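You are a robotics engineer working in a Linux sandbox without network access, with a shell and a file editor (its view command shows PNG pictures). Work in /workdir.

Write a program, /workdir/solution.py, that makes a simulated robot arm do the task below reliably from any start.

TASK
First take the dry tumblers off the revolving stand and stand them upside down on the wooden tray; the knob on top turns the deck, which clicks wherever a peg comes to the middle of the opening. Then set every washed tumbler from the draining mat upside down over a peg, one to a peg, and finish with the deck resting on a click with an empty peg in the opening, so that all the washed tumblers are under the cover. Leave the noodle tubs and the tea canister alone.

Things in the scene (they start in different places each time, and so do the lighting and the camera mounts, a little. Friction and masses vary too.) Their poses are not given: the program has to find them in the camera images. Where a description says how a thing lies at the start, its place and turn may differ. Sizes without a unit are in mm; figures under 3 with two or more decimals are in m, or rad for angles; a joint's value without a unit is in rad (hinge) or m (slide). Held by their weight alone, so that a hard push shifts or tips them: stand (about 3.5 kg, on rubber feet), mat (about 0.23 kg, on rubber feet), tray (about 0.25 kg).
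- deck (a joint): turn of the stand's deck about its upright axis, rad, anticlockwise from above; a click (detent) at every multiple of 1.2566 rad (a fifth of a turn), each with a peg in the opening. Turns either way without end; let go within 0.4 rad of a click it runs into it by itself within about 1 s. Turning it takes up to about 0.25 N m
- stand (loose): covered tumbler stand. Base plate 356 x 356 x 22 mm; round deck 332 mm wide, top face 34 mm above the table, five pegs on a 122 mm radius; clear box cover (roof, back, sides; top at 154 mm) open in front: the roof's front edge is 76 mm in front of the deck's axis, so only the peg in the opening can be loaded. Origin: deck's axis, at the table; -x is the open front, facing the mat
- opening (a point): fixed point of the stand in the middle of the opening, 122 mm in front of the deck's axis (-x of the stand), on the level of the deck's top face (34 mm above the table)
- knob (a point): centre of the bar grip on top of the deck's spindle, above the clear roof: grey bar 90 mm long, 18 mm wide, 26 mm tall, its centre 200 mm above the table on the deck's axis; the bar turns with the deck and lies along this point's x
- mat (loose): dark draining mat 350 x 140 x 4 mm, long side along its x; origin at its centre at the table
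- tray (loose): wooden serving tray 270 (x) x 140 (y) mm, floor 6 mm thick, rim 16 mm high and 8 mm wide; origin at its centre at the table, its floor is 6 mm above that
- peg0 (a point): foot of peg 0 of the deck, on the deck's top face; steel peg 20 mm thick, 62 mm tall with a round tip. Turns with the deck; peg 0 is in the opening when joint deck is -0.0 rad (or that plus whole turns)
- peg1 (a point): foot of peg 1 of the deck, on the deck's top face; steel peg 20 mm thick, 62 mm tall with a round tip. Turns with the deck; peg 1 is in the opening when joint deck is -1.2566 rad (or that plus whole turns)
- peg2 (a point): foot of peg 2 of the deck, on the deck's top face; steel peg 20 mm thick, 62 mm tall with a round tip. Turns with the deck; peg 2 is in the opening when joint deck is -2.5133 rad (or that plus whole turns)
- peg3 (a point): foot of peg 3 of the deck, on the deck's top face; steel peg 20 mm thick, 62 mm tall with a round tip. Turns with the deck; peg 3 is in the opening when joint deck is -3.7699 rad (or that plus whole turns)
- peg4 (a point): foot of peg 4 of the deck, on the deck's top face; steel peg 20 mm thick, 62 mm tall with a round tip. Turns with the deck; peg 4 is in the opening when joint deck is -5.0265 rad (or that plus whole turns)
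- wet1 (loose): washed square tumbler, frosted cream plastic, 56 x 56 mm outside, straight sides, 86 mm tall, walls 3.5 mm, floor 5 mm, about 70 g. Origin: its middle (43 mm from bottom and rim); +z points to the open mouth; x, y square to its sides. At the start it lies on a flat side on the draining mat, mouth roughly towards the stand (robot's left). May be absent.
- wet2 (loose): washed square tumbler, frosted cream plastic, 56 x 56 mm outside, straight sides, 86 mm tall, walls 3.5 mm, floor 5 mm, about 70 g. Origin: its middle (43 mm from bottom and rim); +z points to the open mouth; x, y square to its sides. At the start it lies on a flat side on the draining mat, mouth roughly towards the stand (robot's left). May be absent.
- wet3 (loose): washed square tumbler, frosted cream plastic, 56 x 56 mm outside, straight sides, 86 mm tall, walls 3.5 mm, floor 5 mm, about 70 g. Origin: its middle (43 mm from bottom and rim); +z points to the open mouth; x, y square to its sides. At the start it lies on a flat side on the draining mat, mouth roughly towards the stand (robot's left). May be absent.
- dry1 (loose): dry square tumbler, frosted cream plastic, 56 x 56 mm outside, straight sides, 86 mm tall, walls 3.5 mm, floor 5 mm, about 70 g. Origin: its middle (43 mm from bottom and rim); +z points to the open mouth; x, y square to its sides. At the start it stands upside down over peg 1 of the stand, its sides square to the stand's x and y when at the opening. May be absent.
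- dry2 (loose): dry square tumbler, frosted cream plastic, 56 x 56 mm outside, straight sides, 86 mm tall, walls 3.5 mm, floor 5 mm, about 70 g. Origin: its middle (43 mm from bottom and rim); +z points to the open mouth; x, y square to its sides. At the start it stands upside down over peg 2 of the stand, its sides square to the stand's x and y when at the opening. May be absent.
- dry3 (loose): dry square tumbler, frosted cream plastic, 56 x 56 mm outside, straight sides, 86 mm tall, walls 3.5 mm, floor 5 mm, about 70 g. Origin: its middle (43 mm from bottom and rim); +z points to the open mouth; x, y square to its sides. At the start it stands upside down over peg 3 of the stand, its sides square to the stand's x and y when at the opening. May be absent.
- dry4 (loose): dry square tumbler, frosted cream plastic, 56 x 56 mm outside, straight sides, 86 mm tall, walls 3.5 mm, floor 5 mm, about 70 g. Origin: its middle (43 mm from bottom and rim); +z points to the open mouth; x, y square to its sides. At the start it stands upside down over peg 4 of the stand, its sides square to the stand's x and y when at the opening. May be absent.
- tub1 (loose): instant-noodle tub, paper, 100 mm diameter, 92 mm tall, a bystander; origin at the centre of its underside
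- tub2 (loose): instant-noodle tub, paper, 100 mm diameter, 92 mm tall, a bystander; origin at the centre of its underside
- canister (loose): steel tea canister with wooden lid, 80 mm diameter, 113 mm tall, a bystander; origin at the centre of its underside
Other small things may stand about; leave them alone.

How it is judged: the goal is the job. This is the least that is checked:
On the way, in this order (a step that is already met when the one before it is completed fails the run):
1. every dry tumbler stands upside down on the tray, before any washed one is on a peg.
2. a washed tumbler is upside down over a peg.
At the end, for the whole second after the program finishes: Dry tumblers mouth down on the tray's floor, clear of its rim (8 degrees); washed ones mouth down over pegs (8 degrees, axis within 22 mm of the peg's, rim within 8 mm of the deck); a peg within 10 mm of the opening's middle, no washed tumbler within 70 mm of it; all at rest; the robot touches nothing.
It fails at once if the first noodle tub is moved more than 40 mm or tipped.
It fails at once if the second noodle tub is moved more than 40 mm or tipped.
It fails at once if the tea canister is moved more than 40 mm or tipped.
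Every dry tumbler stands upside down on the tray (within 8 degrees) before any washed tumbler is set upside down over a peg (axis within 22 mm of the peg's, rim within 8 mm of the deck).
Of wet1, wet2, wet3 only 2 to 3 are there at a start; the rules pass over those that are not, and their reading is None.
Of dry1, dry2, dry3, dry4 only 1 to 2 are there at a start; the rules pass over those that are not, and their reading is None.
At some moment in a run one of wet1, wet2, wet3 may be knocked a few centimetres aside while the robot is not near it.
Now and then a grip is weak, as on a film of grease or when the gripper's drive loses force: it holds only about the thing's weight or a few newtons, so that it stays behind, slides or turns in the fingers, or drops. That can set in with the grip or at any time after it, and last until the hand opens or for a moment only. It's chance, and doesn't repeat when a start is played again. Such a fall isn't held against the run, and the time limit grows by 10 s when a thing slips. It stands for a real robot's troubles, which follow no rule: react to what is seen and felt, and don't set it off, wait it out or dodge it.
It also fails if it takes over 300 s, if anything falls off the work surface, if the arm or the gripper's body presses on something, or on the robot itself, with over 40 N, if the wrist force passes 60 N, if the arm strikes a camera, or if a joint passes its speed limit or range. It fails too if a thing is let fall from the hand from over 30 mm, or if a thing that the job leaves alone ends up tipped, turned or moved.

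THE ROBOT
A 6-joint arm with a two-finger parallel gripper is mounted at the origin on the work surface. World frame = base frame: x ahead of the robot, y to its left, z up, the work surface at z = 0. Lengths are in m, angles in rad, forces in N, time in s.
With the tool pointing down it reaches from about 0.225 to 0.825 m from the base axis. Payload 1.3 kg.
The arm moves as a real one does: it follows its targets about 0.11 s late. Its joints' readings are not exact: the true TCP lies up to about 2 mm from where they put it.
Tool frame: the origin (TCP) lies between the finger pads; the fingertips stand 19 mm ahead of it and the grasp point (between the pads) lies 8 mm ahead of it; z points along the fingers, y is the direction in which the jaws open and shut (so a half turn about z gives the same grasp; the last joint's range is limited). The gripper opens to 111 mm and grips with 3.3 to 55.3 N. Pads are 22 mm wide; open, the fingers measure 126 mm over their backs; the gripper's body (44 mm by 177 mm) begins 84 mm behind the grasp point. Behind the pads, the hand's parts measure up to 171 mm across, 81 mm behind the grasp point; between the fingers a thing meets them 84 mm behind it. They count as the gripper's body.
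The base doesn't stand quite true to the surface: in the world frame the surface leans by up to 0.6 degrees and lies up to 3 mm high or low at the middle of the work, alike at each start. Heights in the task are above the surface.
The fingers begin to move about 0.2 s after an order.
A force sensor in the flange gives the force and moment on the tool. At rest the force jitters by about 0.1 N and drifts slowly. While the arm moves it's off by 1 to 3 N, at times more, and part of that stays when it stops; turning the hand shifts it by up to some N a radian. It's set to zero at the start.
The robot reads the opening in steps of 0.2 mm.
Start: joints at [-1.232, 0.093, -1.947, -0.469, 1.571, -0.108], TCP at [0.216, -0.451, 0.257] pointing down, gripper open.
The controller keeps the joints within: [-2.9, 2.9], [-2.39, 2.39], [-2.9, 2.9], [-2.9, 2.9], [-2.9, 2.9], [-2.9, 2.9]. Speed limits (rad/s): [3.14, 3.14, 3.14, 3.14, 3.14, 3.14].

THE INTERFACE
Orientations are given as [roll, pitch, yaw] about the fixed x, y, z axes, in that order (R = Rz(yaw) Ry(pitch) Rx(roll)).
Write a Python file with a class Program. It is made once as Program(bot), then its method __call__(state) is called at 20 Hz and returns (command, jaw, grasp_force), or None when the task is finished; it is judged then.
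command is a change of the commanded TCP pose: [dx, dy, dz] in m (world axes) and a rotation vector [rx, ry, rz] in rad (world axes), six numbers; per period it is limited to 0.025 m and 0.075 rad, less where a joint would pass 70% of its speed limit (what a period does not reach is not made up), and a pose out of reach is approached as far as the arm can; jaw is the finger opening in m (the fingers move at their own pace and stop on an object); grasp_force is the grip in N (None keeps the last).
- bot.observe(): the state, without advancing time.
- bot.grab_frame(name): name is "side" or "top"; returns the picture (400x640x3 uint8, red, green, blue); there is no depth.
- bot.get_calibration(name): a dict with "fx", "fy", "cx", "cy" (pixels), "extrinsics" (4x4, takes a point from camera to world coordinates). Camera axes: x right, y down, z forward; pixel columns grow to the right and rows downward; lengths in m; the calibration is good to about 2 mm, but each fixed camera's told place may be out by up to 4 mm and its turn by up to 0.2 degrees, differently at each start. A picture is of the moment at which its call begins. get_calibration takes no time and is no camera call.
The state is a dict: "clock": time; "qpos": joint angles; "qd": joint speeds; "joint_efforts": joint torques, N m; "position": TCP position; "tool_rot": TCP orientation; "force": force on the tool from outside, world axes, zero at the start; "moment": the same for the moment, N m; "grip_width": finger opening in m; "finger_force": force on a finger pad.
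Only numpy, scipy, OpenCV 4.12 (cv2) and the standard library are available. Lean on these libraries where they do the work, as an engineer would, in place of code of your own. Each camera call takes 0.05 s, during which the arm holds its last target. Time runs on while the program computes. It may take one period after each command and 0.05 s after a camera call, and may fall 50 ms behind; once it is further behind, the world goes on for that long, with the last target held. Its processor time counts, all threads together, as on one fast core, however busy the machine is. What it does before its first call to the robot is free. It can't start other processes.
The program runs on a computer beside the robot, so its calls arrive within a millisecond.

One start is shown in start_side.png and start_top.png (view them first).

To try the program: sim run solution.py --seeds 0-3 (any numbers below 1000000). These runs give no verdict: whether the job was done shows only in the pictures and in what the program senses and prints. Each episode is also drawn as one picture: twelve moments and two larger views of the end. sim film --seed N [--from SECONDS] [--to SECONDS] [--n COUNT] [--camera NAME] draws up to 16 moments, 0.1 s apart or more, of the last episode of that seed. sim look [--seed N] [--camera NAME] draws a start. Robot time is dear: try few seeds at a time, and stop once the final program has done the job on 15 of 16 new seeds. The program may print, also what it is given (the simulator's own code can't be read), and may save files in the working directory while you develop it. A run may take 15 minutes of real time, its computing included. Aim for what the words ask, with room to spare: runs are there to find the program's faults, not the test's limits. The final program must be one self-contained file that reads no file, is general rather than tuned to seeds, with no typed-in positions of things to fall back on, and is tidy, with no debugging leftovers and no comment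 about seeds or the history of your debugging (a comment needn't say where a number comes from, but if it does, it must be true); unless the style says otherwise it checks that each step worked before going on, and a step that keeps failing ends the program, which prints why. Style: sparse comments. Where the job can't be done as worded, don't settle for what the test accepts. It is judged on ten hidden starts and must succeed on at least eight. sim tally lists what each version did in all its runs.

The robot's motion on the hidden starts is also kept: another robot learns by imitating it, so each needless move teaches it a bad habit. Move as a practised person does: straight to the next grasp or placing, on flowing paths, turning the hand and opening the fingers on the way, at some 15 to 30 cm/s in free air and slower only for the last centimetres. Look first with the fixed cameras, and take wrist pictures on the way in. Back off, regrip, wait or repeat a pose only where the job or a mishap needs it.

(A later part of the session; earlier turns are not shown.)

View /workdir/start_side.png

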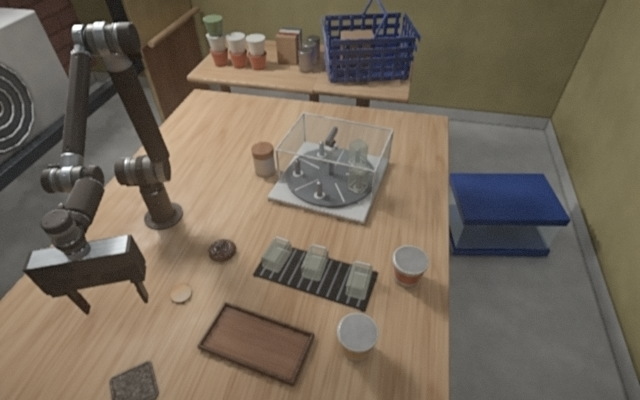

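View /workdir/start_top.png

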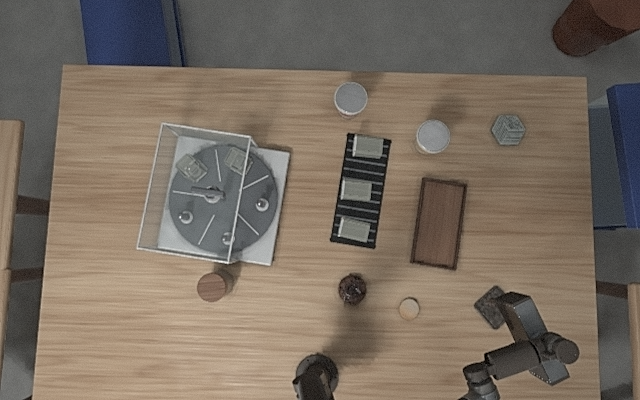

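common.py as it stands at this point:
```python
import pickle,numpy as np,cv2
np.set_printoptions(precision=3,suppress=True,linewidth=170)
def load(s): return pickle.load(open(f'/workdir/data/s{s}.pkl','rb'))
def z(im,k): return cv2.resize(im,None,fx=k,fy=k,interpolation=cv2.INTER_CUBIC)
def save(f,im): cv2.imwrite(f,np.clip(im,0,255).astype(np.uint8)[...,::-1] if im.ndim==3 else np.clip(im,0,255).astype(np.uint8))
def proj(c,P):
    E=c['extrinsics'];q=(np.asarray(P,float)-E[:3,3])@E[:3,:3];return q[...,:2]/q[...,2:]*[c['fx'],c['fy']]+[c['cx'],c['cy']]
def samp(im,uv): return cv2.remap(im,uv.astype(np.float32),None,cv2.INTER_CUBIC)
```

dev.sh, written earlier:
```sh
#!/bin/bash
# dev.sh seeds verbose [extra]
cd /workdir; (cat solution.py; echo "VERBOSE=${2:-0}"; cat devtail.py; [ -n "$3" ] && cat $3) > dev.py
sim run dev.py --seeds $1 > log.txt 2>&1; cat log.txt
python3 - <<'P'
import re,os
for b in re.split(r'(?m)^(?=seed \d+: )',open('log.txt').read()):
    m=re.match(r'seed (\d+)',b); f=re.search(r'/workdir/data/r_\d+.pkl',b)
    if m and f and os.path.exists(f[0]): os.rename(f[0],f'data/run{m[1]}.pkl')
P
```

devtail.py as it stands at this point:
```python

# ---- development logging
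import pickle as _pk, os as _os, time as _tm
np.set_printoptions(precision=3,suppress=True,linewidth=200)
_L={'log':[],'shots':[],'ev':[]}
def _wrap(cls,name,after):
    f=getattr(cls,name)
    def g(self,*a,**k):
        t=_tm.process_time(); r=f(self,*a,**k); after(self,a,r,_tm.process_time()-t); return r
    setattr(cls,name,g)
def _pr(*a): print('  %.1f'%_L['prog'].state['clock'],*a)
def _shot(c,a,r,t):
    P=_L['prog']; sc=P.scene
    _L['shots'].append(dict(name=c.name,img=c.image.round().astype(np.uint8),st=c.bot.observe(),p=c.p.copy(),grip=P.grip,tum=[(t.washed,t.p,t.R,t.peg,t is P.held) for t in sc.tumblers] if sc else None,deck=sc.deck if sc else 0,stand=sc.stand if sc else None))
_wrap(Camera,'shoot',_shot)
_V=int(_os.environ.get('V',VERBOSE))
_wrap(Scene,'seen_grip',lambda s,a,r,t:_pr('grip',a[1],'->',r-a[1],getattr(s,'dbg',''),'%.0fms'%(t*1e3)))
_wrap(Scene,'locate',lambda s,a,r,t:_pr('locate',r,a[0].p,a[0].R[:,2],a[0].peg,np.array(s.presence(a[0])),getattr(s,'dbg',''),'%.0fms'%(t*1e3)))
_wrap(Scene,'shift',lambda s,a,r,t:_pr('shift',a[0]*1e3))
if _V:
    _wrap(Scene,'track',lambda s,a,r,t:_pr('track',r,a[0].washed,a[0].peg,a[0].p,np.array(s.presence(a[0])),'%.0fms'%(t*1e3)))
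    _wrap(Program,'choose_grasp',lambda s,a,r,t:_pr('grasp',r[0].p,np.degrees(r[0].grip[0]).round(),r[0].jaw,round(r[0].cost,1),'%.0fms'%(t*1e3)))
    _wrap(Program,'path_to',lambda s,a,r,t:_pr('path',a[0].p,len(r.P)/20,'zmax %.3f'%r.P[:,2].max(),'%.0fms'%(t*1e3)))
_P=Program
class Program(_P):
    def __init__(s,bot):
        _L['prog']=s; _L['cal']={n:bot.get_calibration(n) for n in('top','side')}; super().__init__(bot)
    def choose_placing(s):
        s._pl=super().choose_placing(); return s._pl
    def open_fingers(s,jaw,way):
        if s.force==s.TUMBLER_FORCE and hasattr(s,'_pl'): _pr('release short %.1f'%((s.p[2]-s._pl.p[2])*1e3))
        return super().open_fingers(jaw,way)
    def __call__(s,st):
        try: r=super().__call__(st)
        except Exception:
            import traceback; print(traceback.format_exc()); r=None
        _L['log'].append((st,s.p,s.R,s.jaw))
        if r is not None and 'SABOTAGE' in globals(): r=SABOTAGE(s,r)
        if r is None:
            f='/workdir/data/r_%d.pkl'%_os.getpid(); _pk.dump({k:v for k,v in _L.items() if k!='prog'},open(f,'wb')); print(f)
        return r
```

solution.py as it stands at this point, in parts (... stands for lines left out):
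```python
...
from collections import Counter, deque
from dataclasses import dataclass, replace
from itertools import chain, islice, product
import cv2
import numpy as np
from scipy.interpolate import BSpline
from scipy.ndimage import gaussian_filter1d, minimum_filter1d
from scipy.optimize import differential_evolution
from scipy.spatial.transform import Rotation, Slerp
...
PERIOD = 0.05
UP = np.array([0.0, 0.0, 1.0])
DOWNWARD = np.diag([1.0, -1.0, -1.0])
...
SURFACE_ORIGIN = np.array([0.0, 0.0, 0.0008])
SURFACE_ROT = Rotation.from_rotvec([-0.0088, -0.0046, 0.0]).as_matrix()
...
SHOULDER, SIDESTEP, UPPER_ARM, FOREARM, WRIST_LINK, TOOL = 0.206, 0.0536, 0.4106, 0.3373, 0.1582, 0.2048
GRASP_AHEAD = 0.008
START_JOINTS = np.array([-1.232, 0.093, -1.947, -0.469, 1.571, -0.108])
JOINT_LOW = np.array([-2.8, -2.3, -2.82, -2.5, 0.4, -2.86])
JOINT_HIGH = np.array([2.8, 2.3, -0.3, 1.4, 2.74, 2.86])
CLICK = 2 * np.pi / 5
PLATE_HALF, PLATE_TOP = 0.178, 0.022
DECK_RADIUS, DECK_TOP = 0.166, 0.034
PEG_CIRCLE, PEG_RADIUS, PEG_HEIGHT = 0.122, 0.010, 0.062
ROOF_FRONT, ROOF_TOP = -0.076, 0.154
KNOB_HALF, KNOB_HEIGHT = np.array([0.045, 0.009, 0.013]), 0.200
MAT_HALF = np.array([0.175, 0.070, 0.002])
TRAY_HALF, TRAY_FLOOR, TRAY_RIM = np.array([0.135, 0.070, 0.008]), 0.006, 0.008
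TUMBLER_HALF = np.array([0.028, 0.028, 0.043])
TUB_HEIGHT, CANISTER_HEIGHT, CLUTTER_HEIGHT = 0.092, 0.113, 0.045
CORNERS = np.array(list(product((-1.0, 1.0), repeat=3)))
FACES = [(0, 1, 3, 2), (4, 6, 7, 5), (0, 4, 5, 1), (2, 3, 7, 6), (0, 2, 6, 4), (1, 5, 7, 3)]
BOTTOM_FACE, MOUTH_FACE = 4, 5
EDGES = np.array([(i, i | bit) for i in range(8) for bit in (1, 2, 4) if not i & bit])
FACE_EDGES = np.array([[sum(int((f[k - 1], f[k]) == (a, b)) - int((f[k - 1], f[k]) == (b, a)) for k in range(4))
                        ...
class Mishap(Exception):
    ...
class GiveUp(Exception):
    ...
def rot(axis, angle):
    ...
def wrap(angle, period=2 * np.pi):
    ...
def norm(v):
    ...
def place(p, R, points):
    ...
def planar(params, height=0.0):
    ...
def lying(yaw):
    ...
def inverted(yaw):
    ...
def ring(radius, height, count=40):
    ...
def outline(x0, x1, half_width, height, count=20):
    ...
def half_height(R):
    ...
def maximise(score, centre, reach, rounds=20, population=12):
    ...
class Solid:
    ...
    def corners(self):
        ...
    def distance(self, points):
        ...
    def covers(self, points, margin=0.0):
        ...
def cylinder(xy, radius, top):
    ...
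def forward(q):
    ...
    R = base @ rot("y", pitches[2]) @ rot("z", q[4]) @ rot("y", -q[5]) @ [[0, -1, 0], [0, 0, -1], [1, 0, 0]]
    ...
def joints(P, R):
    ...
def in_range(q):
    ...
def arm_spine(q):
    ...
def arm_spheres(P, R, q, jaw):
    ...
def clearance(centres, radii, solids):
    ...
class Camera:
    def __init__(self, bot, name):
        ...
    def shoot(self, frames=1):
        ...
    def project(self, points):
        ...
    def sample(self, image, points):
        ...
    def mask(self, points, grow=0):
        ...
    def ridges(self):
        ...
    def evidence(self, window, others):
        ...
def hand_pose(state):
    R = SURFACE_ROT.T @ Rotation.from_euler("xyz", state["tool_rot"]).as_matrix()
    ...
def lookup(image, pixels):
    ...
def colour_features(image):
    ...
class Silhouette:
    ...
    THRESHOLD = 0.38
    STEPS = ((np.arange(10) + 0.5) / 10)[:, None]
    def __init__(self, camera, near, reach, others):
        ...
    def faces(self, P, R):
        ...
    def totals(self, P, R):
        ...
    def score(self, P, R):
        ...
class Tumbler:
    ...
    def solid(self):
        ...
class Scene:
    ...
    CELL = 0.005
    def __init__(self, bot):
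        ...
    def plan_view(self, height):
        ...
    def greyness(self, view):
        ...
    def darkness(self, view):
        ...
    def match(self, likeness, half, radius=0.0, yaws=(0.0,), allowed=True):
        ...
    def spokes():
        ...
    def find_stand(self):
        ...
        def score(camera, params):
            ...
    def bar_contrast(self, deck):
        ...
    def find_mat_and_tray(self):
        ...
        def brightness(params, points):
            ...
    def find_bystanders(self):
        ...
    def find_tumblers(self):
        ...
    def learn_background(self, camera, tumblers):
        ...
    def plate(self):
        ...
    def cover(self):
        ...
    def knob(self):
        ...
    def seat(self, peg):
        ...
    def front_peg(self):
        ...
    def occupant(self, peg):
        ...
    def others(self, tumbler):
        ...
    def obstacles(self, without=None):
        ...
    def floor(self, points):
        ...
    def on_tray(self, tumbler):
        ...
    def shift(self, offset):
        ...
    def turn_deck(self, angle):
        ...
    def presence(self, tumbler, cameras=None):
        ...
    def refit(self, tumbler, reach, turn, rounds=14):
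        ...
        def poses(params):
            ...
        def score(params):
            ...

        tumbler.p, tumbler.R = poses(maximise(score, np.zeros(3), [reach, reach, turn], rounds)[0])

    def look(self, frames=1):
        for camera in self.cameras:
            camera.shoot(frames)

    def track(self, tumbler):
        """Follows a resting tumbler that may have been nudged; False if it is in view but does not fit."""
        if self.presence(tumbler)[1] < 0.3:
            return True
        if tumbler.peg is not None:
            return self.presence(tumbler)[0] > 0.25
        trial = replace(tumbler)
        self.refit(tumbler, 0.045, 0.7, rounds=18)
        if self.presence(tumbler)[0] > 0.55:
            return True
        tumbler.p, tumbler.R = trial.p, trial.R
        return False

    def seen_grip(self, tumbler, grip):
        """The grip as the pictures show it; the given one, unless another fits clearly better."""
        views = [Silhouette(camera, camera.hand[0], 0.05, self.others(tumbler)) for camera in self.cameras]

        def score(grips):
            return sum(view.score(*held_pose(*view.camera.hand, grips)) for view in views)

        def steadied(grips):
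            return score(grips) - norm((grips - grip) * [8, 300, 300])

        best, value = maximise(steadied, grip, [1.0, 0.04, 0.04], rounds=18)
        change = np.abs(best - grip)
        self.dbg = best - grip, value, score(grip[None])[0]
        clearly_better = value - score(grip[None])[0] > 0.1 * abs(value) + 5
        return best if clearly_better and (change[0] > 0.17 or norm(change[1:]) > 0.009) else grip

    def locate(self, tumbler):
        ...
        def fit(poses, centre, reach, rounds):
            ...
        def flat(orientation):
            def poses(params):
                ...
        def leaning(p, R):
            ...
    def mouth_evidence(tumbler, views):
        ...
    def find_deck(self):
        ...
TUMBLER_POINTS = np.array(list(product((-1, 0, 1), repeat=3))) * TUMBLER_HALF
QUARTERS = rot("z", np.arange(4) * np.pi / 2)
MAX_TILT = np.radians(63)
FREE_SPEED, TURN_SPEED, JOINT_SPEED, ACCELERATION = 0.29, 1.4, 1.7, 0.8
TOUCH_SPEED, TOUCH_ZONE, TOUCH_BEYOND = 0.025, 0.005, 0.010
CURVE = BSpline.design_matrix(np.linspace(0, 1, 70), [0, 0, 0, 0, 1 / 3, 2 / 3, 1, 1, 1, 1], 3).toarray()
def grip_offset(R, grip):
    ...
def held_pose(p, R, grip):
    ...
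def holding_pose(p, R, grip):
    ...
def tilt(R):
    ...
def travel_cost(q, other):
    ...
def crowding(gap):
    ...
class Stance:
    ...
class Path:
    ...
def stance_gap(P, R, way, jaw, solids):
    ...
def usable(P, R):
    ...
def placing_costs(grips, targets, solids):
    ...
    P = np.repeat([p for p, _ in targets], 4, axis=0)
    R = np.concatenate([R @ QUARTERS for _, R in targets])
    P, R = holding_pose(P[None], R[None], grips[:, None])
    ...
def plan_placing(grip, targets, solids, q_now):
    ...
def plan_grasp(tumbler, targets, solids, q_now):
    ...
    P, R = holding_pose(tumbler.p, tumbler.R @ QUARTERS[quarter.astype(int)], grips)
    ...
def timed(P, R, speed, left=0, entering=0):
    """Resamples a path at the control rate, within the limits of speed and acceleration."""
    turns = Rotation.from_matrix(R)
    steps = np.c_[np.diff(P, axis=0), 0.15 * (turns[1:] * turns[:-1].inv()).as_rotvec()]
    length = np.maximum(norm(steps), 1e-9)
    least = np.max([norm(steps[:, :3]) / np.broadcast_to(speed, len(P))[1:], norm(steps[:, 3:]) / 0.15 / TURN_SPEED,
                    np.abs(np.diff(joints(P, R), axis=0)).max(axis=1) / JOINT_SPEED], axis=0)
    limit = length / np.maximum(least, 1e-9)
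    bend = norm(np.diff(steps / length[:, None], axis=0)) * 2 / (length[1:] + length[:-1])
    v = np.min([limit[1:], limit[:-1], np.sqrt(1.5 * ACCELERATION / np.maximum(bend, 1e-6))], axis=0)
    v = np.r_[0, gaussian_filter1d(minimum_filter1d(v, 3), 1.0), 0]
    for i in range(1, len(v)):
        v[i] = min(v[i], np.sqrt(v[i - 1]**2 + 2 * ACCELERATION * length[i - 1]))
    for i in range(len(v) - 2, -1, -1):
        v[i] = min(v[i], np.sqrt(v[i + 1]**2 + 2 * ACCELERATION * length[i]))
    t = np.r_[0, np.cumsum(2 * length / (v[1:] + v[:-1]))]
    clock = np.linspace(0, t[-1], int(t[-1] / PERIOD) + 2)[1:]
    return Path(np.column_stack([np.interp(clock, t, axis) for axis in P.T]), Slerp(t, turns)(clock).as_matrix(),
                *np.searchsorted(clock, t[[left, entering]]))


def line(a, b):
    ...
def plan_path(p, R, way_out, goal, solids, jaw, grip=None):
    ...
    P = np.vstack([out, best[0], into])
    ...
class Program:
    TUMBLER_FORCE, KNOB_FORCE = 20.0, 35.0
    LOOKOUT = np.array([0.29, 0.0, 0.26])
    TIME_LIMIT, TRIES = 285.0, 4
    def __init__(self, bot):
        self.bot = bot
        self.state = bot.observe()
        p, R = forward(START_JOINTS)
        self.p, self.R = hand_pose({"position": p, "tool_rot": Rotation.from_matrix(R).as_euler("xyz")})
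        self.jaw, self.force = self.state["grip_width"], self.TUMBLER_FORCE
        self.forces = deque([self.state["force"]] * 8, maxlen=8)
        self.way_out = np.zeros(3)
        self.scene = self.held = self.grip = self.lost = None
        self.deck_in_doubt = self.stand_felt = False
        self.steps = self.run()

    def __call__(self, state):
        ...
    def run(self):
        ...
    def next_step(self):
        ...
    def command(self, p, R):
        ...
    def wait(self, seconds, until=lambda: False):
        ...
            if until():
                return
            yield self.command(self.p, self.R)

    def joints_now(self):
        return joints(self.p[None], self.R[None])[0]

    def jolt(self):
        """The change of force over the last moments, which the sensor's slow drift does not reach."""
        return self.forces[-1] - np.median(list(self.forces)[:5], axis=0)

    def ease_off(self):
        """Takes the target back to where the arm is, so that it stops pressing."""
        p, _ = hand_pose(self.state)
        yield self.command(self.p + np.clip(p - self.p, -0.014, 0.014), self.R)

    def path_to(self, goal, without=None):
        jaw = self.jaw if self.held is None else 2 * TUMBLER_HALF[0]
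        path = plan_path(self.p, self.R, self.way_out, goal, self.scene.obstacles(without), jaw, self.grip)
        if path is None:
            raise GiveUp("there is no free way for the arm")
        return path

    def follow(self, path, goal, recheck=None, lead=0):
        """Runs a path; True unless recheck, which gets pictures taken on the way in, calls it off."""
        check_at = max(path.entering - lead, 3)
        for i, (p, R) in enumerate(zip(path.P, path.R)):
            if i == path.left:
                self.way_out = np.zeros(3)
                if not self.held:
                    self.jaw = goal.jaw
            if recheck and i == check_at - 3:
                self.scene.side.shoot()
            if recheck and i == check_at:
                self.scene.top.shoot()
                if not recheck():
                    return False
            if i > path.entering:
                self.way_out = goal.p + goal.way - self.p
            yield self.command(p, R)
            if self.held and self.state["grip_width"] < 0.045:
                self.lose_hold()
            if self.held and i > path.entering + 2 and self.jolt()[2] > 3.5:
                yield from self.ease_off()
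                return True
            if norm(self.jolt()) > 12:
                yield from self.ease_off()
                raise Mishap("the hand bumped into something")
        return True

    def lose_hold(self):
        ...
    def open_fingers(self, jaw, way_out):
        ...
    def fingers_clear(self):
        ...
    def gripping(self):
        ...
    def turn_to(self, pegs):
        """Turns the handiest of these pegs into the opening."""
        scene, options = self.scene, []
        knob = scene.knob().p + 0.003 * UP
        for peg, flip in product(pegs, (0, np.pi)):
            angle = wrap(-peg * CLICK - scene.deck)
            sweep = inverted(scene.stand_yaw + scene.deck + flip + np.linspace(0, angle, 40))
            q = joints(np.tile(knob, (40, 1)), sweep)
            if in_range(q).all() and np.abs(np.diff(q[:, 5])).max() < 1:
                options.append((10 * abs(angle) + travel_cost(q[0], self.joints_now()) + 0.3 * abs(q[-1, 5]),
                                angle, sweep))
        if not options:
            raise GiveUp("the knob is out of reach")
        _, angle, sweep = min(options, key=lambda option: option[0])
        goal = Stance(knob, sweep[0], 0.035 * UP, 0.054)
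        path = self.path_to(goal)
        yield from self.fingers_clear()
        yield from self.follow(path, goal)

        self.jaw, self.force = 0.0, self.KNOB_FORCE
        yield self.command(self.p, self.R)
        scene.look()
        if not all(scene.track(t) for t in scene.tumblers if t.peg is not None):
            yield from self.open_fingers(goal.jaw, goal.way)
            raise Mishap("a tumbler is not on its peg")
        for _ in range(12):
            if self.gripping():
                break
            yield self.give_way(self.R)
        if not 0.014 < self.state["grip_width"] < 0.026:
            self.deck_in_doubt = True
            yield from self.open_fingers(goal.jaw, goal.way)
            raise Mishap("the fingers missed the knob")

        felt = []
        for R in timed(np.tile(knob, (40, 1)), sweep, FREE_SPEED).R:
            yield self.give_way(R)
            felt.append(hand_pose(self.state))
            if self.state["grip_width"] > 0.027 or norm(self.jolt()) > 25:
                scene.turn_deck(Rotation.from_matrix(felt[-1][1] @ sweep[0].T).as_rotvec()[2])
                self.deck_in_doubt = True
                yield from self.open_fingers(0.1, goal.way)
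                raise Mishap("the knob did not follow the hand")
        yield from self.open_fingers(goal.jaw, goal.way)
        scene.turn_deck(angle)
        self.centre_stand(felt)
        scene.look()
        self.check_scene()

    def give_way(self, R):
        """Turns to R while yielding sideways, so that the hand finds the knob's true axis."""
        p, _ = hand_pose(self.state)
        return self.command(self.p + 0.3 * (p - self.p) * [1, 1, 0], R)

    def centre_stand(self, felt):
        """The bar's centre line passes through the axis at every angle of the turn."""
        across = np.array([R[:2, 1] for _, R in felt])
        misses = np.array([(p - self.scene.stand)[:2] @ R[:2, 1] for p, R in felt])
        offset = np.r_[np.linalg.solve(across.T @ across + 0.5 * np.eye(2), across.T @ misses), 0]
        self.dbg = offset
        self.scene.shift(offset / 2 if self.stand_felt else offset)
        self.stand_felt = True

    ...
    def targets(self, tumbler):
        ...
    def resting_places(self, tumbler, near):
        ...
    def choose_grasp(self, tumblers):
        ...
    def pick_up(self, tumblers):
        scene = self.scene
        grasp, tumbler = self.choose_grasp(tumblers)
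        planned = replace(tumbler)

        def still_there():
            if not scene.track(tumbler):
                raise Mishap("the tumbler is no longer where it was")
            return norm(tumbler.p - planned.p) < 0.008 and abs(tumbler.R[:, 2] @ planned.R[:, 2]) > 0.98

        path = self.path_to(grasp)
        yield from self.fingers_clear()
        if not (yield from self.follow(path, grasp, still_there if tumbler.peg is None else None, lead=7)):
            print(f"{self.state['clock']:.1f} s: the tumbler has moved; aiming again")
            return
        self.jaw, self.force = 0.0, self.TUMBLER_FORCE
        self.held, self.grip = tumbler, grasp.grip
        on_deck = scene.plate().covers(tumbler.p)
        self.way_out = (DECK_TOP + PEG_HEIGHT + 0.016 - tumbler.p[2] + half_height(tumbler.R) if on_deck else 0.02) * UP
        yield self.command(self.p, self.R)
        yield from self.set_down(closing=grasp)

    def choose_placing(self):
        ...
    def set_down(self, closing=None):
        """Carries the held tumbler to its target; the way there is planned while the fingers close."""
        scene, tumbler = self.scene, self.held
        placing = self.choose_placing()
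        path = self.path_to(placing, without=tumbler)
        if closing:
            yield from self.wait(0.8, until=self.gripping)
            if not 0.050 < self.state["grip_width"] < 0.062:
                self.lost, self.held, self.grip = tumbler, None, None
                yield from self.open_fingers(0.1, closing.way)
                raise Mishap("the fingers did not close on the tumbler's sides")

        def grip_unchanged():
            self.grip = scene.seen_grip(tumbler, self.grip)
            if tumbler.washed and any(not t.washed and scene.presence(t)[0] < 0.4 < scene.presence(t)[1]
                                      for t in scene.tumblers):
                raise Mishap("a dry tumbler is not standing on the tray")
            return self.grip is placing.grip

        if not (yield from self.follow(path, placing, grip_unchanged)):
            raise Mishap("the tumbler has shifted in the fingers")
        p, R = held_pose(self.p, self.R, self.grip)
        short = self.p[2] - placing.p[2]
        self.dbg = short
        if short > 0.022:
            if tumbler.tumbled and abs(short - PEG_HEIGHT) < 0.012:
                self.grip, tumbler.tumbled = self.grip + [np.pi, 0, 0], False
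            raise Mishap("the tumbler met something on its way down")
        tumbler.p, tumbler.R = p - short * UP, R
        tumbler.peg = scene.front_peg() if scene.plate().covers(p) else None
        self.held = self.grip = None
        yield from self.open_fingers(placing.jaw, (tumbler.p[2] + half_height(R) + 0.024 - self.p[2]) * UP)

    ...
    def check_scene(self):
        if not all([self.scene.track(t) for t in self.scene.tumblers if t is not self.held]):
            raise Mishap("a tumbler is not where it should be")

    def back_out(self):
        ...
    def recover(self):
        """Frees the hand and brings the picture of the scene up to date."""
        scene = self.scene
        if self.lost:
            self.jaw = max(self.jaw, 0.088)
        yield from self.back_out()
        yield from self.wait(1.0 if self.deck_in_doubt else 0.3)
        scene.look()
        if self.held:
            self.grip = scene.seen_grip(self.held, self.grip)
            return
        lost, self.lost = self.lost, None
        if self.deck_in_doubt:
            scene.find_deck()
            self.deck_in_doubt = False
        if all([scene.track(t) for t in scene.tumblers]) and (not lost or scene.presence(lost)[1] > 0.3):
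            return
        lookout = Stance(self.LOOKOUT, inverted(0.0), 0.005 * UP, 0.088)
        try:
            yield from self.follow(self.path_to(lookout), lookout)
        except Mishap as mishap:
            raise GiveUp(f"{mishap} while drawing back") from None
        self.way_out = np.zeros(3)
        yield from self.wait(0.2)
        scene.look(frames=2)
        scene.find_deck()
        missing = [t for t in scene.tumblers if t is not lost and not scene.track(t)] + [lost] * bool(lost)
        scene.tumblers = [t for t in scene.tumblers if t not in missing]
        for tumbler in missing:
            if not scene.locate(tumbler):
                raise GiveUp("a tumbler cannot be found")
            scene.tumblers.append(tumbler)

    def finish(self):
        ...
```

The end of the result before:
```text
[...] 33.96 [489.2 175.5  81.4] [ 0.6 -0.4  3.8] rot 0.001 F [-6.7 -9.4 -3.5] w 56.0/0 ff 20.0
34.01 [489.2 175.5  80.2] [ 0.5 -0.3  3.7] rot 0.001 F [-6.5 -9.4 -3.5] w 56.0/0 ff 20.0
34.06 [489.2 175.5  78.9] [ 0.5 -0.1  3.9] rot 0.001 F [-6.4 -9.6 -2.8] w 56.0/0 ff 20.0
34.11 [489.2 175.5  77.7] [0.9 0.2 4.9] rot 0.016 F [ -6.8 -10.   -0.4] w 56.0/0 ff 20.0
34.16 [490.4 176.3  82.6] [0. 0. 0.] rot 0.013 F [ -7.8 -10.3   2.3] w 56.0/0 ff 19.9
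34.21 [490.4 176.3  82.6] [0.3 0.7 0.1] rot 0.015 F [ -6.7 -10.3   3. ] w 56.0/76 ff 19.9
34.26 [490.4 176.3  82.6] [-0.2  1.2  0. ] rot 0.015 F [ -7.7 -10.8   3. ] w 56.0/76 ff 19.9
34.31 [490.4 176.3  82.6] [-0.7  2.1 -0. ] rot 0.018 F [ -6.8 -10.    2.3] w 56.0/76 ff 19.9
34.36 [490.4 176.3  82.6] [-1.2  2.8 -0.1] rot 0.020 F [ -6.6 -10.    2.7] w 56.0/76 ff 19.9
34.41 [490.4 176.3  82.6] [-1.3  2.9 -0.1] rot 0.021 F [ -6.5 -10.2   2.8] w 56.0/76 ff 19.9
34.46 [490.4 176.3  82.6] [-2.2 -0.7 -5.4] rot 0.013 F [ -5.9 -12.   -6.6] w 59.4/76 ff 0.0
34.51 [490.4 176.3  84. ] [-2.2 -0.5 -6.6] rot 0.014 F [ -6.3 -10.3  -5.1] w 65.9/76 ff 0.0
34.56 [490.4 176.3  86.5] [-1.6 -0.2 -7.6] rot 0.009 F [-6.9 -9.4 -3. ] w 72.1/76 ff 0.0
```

```bash
cd /workdir; cat > rp.py <<'E'
import sys,pickle
from common import z,save
from solution import *
import solution as S
np.set_printoptions(precision=3,suppress=True,linewidth=200)
class Bot:
    def __init__(s,L): s.L=L;s.cur={x['name']:x for x in L['shots'][:2]};s.st=L['shots'][0]['st']
    def get_calibration(s,n): return s.L['cal'][n]
    def observe(s): return s.st
    def grab_frame(s,n): return s.cur[n]['img']
class Replay:
    def __init__(s,seed):
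        s.L=pickle.load(open(f'/workdir/data/run{seed}.pkl','rb'));s.bot=Bot(s.L);s.sc=Scene(s.bot);s.shots=s.L['shots']
    def at(s,i):
        sc=s.sc; x=s.shots[i+1]; sc.shift(x['stand']-sc.stand); sc.deck=x['deck']
        for x in s.shots[i:i+2]:
            s.bot.cur[x['name']]=x;s.bot.st=x['st'];c=getattr(sc,x['name']);c.p=x['p'];c.shoot()
        sc.tumblers=[Tumbler(*t[:4]) for t in x['tum']];s.held=next((t for t,u in zip(sc.tumblers,x['tum']) if u[4]),None);s.grip=x['grip'];s.t=x['st']['clock']
    def crop(s,c,p,boxes,others=(),h=30,k=4):
        u=c.project(p).astype(int);u=np.clip(u,h,[640-h,400-h]);win=np.s_[u[1]-h:u[1]+h,u[0]-h:u[0]+h];l,w=c.evidence(win,others)
        out=[]
        for im in (c.image[win],np.dstack([l*w,l*w,l*w+.35*(1-w)]).astype(np.float32)*255):
            im=np.ascontiguousarray(z(im,k).clip(0,255).astype(np.uint8));out.append(im)
        for (P,R),col in zip(boxes,[(255,0,0),(0,255,0)]):
            v=((c.project(place(P,R,CORNERS*TUMBLER_HALF))-u+h+.5)*k).astype(int).tolist()
            for a,b in EDGES: cv2.line(out[1],v[a],v[b],col,2 if a&b&1 else 1)
        return np.hstack(out)
if __name__=='__main__':
    rows=[]
    for seed in sys.argv[1:]:
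        r=Replay(seed)
        for i in range(2,len(r.shots)-1,2):
            if r.shots[i]['grip'] is None: continue
            r.at(i);g=r.sc.seen_grip(r.held,r.grip);d=r.sc.dbg;print(seed,r.t,r.grip,d,g is r.grip)
            rows.append(np.hstack([r.crop(c,c.hand[0],[held_pose(*c.hand,r.grip),held_pose(*c.hand,r.grip+d[0])],r.sc.others(r.held)) for c in r.sc.cameras]))
    if len(rows)%2: rows.append(rows[0]*0)
    save('z1.png',np.vstack([np.hstack(rows[i:i+2]) for i in range(0,min(len(rows),16),2)]))
E
python3 rp.py 0
```

View /workdir/z1.png

```text
0 11.725 [0.    0.    0.004] (array([ 0.098,  0.007, -0.019]), np.float64(114.4823693078357), np.float64(94.30026846935365)) False
0 25.6083 [0.    0.    0.004] (array([ 0.035,  0.001, -0.012]), np.float64(104.03202913301322), np.float64(95.02151941825004)) True
0 32.9083 [-0.654 -0.002  0.003] (array([-0.21 , -0.011,  0.007]), np.float64(247.99809045099082), np.float64(234.72207266194323)) True
0 46.3167 [-0.785 -0.003  0.003] (array([-0.095, -0.011,  0.011]), np.float64(227.84262695438676), np.float64(208.63505136239885)) True
0 61.2333 [-0.785 -0.003  0.003] (array([-0.101, -0.006,  0.005]), np.float64(231.18534561627425), np.float64(219.33723601346452)) True
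```

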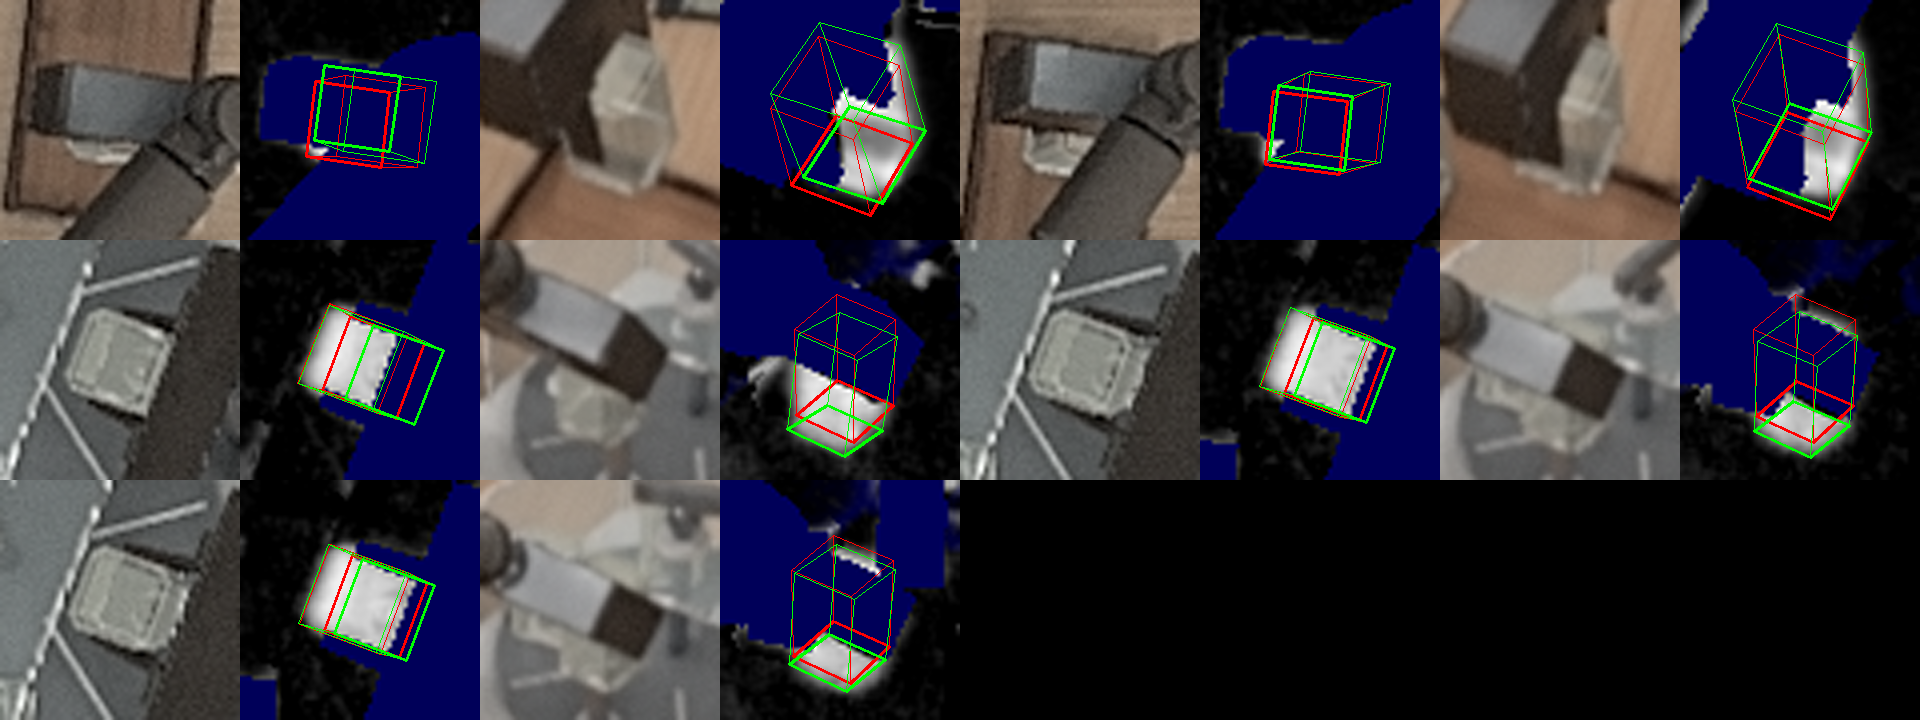

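```bash
cd /workdir; cat > ed.py <<'E'
class Ed:
    def __init__(s,f='/workdir/solution.py'): s.f=f;s.s=open(f).read()
    def r(s,a,b):
        assert s.s.count(a)==1,(s.s.count(a),a);s.s=s.s.replace(a,b)
    def between(s,a,b,new):
        assert s.s.count(a)==1,a;i=s.s.index(a);j=s.s.index(b,i);s.s=s.s[:i]+new+s.s[j:]
    def w(s): open(s.f,'w').write(s.s)
E
python3 - <<'E'
from ed import Ed
e=Ed()
e.between("    def track(self, tumbler):","    def seen_grip",'''    def track(self, tumbler):
        """Follows a resting tumbler that may have been knocked aside; False if it is in view but does not fit."""
        likeness, in_view = self.presence(tumbler)
        if tumbler.peg is not None:
            return in_view < 0.45 or likeness > 0.25
        if in_view < 0.3:
            return True
        p, R = tumbler.p, tumbler.R
        if likeness < 0.65:
            self.refit(tumbler, 0.12, 1.2, rounds=25)
        self.refit(tumbler, 0.02, 0.35)
        tumbler.p = tumbler.p + (self.floor(tumbler.p) - self.floor(p)) * UP
        likeness, in_view = self.presence(tumbler)
        if likeness > 0.55 and in_view > 0.3:
            return True
        tumbler.p, tumbler.R = p, R
        return False

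    def astray(self, tumblers):
        """Those that cannot be tracked, even once their neighbours have been."""
        doubtful = [t for t in tumblers if not self.track(t)]
        return [t for t in doubtful if not self.track(t)]

''')
e.r("        self.forces = deque([self.state[\"force\"]] * 8, maxlen=8)\n","        self.forces = deque(maxlen=8)\n        self.unloaded = []\n")
e.between("    def jolt(self):","    def ease_off",'''    def jolt(self):
        """The change of force over the last moments, which the sensor's slow drift does not reach."""
        forces = np.array(self.forces)
        return forces[-1] - np.median(forces[:5], axis=0)

    def sensor_bias(self):
        """The part of the force reading that turns with the hand, from readings in free air."""
        A = np.vstack([np.c_[R, np.eye(3)] for R, _ in self.unloaded])
        readings = np.concatenate([force for _, force in self.unloaded])
        return np.linalg.solve(A.T @ A + 0.1 * np.eye(6), A.T @ readings)[:3]

''')
e.r("        check_at = max(path.entering - lead, 3)\n","        check_at = max(path.entering - lead, 3)\n        self.forces.clear()\n")
e.r('''            yield self.command(p, R)
            if self.held and self.state''','''            yield self.command(p, R)
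            if path.left < i < path.entering:
                self.unloaded.append((hand_pose(self.state)[1], self.state["force"]))
            if self.held and self.state''')
e.r('''        self.jaw, self.force = 0.0, self.KNOB_FORCE
        yield self.command(self.p, self.R)
        scene.look()
        if not all(scene.track(t) for t in scene.tumblers if t.peg is not None):''','''        self.jaw, self.force = 0.0, self.KNOB_FORCE
        yield self.command(self.p, self.R)
        scene.look()
        bias = self.sensor_bias()
        zero = np.median(list(self.forces)[-4:], axis=0) - self.R @ bias

        def give_way(R):
            """Turns to R while yielding sideways, so that the hand finds the knob's true axis."""
            push = (self.state["force"] - hand_pose(self.state)[1] @ bias - zero) * [1, 1, 0]
            return self.command(self.p + 4e-5 * push * max(0, 1 - 1 / max(norm(push), 1)), R)

        if scene.astray([t for t in scene.tumblers if t.peg is not None]):''')
e.between("    def give_way(self, R):","    def centre_stand","")
e.s=e.s.replace("self.give_way(","give_way(")
e.r('''        planned = replace(tumbler)

        def still_there():
            if not scene.track(tumbler):
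                raise Mishap("the tumbler is no longer where it was")
            return norm(tumbler.p - planned.p) < 0.008 and abs(tumbler.R[:, 2] @ planned.R[:, 2]) > 0.98
''','''        around = [t for t in scene.tumblers if t.peg is None and norm(t.p - tumbler.p) < 0.16]
        before = [replace(t) for t in around]

        def still_there():
            if scene.astray(around):
                raise Mishap("a tumbler is no longer where it was")
            return all(norm(t.p - was.p) < 0.009 and t.R[:, 2] @ was.R[:, 2] > 0.98 for t, was in zip(around, before))
''')
e.r("the tumbler has moved; aiming","a tumbler has moved; aiming")
e.r("self.follow(path, placing, grip_unchanged)","self.follow(path, placing, grip_unchanged, lead=0 if tumbler.washed else 16)")
e.r("if not all([self.scene.track(t) for t in self.scene.tumblers if t is not self.held]):","if self.scene.astray(self.scene.tumblers):")
e.r("if all([scene.track(t) for t in scene.tumblers]) and","if not scene.astray(scene.tumblers) and")
e.r("missing = [t for t in scene.tumblers if t is not lost and not scene.track(t)] + [lost] * bool(lost)","missing = scene.astray([t for t in scene.tumblers if t is not lost]) + ([lost] if lost else [])")
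e.r("        if short > 0.022:","        if short > (0.022 if tumbler.washed else 0.04):")
e.r("np.sqrt(1.5 * ACCELERATION","np.sqrt(1.2 * ACCELERATION")
e.w()
e=Ed('/workdir/devtail.py')
e.r("st=c.bot.observe()","st=_L.pop('pre')")
e.r("_wrap(Camera,'shoot',_shot)","_sh=Camera.shoot\ndef _sh2(c,*a,**k):\n    _L['pre']=c.bot.observe(); _sh(c,*a,**k)\nCamera.shoot=_sh2\n_wrap(Camera,'shoot',_shot)")
e.r("'%.0fms'%(t*1e3)))\n_wrap(Scene,'locate'","'%.0fms'%(t*1e3)))\n_wrap(Program,'sensor_bias',lambda s,a,r,t:_V and _pr('bias',r))\n_wrap(Scene,'locate'")
e.r("_pr('grip',a[1],'->',r-a[1],getattr(s,'dbg',''),","_pr('grip',round(a[1][0],2),'CHANGED' if r is not a[1] else '',s.dbg[0],round(s.dbg[1]),round(s.dbg[2]),")
e.w()
E
./dev.sh 1-4
```

```text
seed 1: ran (52.98 s, 0.53 s of it while the program computed)
  peaks (forces smoothed over 0.04 s; joint_speed as a share of its limit): {'wrist_N': 13.73, 'joint_speed': 0.53}
  printed:
      6.1 shift [ 0.702 -5.352  0.   ]
      10.9 grip 0.0  [-0.146 -0.     0.003] 66 60 16ms
      12.5 release short 5.3
      18.8 shift [-0.074 -0.308  0.   ]
      23.5 grip 0.0 CHANGED [0.076 0.001 0.013] 119 90 20ms
    23.5 s: the tumbler has shifted in the fingers
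      23.8 grip 0.08  [-0.096  0.002 -0.   ] 57 56 20ms
      24.4 grip 0.08  [ 0.021  0.001 -0.   ] 58 57 16ms
      26.5 release short -10.0
      33.0 grip -0.92  [-0.053 -0.007  0.001] 142 129 20ms
      34.3 release short 6.5
      38.4 shift [-0.053 -0.165  0.   ]
      45.1 grip -0.92  [-0.061 -0.006  0.005] 140 136 16ms
      46.3 release short 4.7
      50.8 shift [ 0.019 -0.085  0.   ]
    Done: dry tumblers on the tray, washed ones under the cover.
    /workdir/data/r_9757.pkl
seed 2: ran (39.75 s, 0.55 s of it while the program computed)
  peaks (forces smoothed over 0.04 s; joint_speed as a share of its limit): {'wrist_N': 15.88, 'joint_speed': 0.54}
  printed:
      6.1 shift [-5.303 -1.585  0.   ]
      10.9 grip 0.0  [ 0.066 -0.     0.   ] 32 29 20ms
      12.8 release short -0.1
      19.2 grip -0.79  [-0.03  -0.003  0.002] 213 211 20ms
      20.6 release short 2.3
      24.9 shift [-0.106 -0.047  0.   ]
      32.2 grip -0.79  [-0.012 -0.003  0.002] 224 216 19ms
      33.5 release short 3.3
      37.5 shift [-0.066 -0.026  0.   ]
    Done: dry tumblers on the tray, washed ones under the cover.
    /workdir/data/r_9765.pkl
seed 3: ran (53.28 s, 0.57 s of it while the program computed)
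  peaks (forces smoothed over 0.04 s; joint_speed as a share of its limit): {'wrist_N': 14.19, 'joint_speed': 0.52}
  printed:
      6.1 shift [-1.759  2.152  0.   ]
      11.1 grip 0.0  [-0.052  0.004  0.008] 27 22 16ms
      12.9 release short -0.1
      19.3 grip -0.79  [-0.022 -0.005  0.005] 233 222 16ms
      20.6 release short 4.0
      25.0 shift [-0.056  0.182  0.   ]
      31.7 grip 0.92  [0.035 0.001 0.   ] 231 230 16ms
      33.0 release short 2.8
      38.7 shift [-0.079  0.123  0.   ]
      45.4 grip -0.79  [-0.186 -0.004 -0.001] 236 220 16ms
      46.7 release short 3.5
      51.1 shift [-0.027  0.072  0.   ]
    Done: dry tumblers on the tray, washed ones under the cover.
    /workdir/data/r_9760.pkl
seed 4: ran (40.4 s, 0.55 s of it while the program computed)
  peaks (forces smoothed over 0.04 s; joint_speed as a share of its limit): {'wrist_N': 8.04, 'joint_speed': 0.52}
  printed:
      6.0 shift [1.842 0.342 0.   ]
      11.0 grip 0.0  [-0.015 -0.001  0.009] 72 65 16ms
      12.8 release short 0.0
      19.6 grip -0.79  [-0.047 -0.002  0.001] 225 221 16ms
      21.1 release short -0.2
      25.4 shift [0.079 0.063 0.   ]
      33.0 grip -0.79  [-0.117 -0.006  0.004] 240 231 20ms
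      34.2 release short 2.4
      38.2 shift [0.068 0.039 0.   ]
    Done: dry tumblers on the tray, washed ones under the cover.
    /workdir/data/r_9761.pkl
seed 1 drawn, picture: /workdir/pics/film_20_1.png
seed 2 drawn, picture: /workdir/pics/film_20_2.png
seed 3 drawn, picture: /workdir/pics/film_20_3.png
seed 4 drawn, picture: /workdir/pics/film_20_4.png
4 run
```

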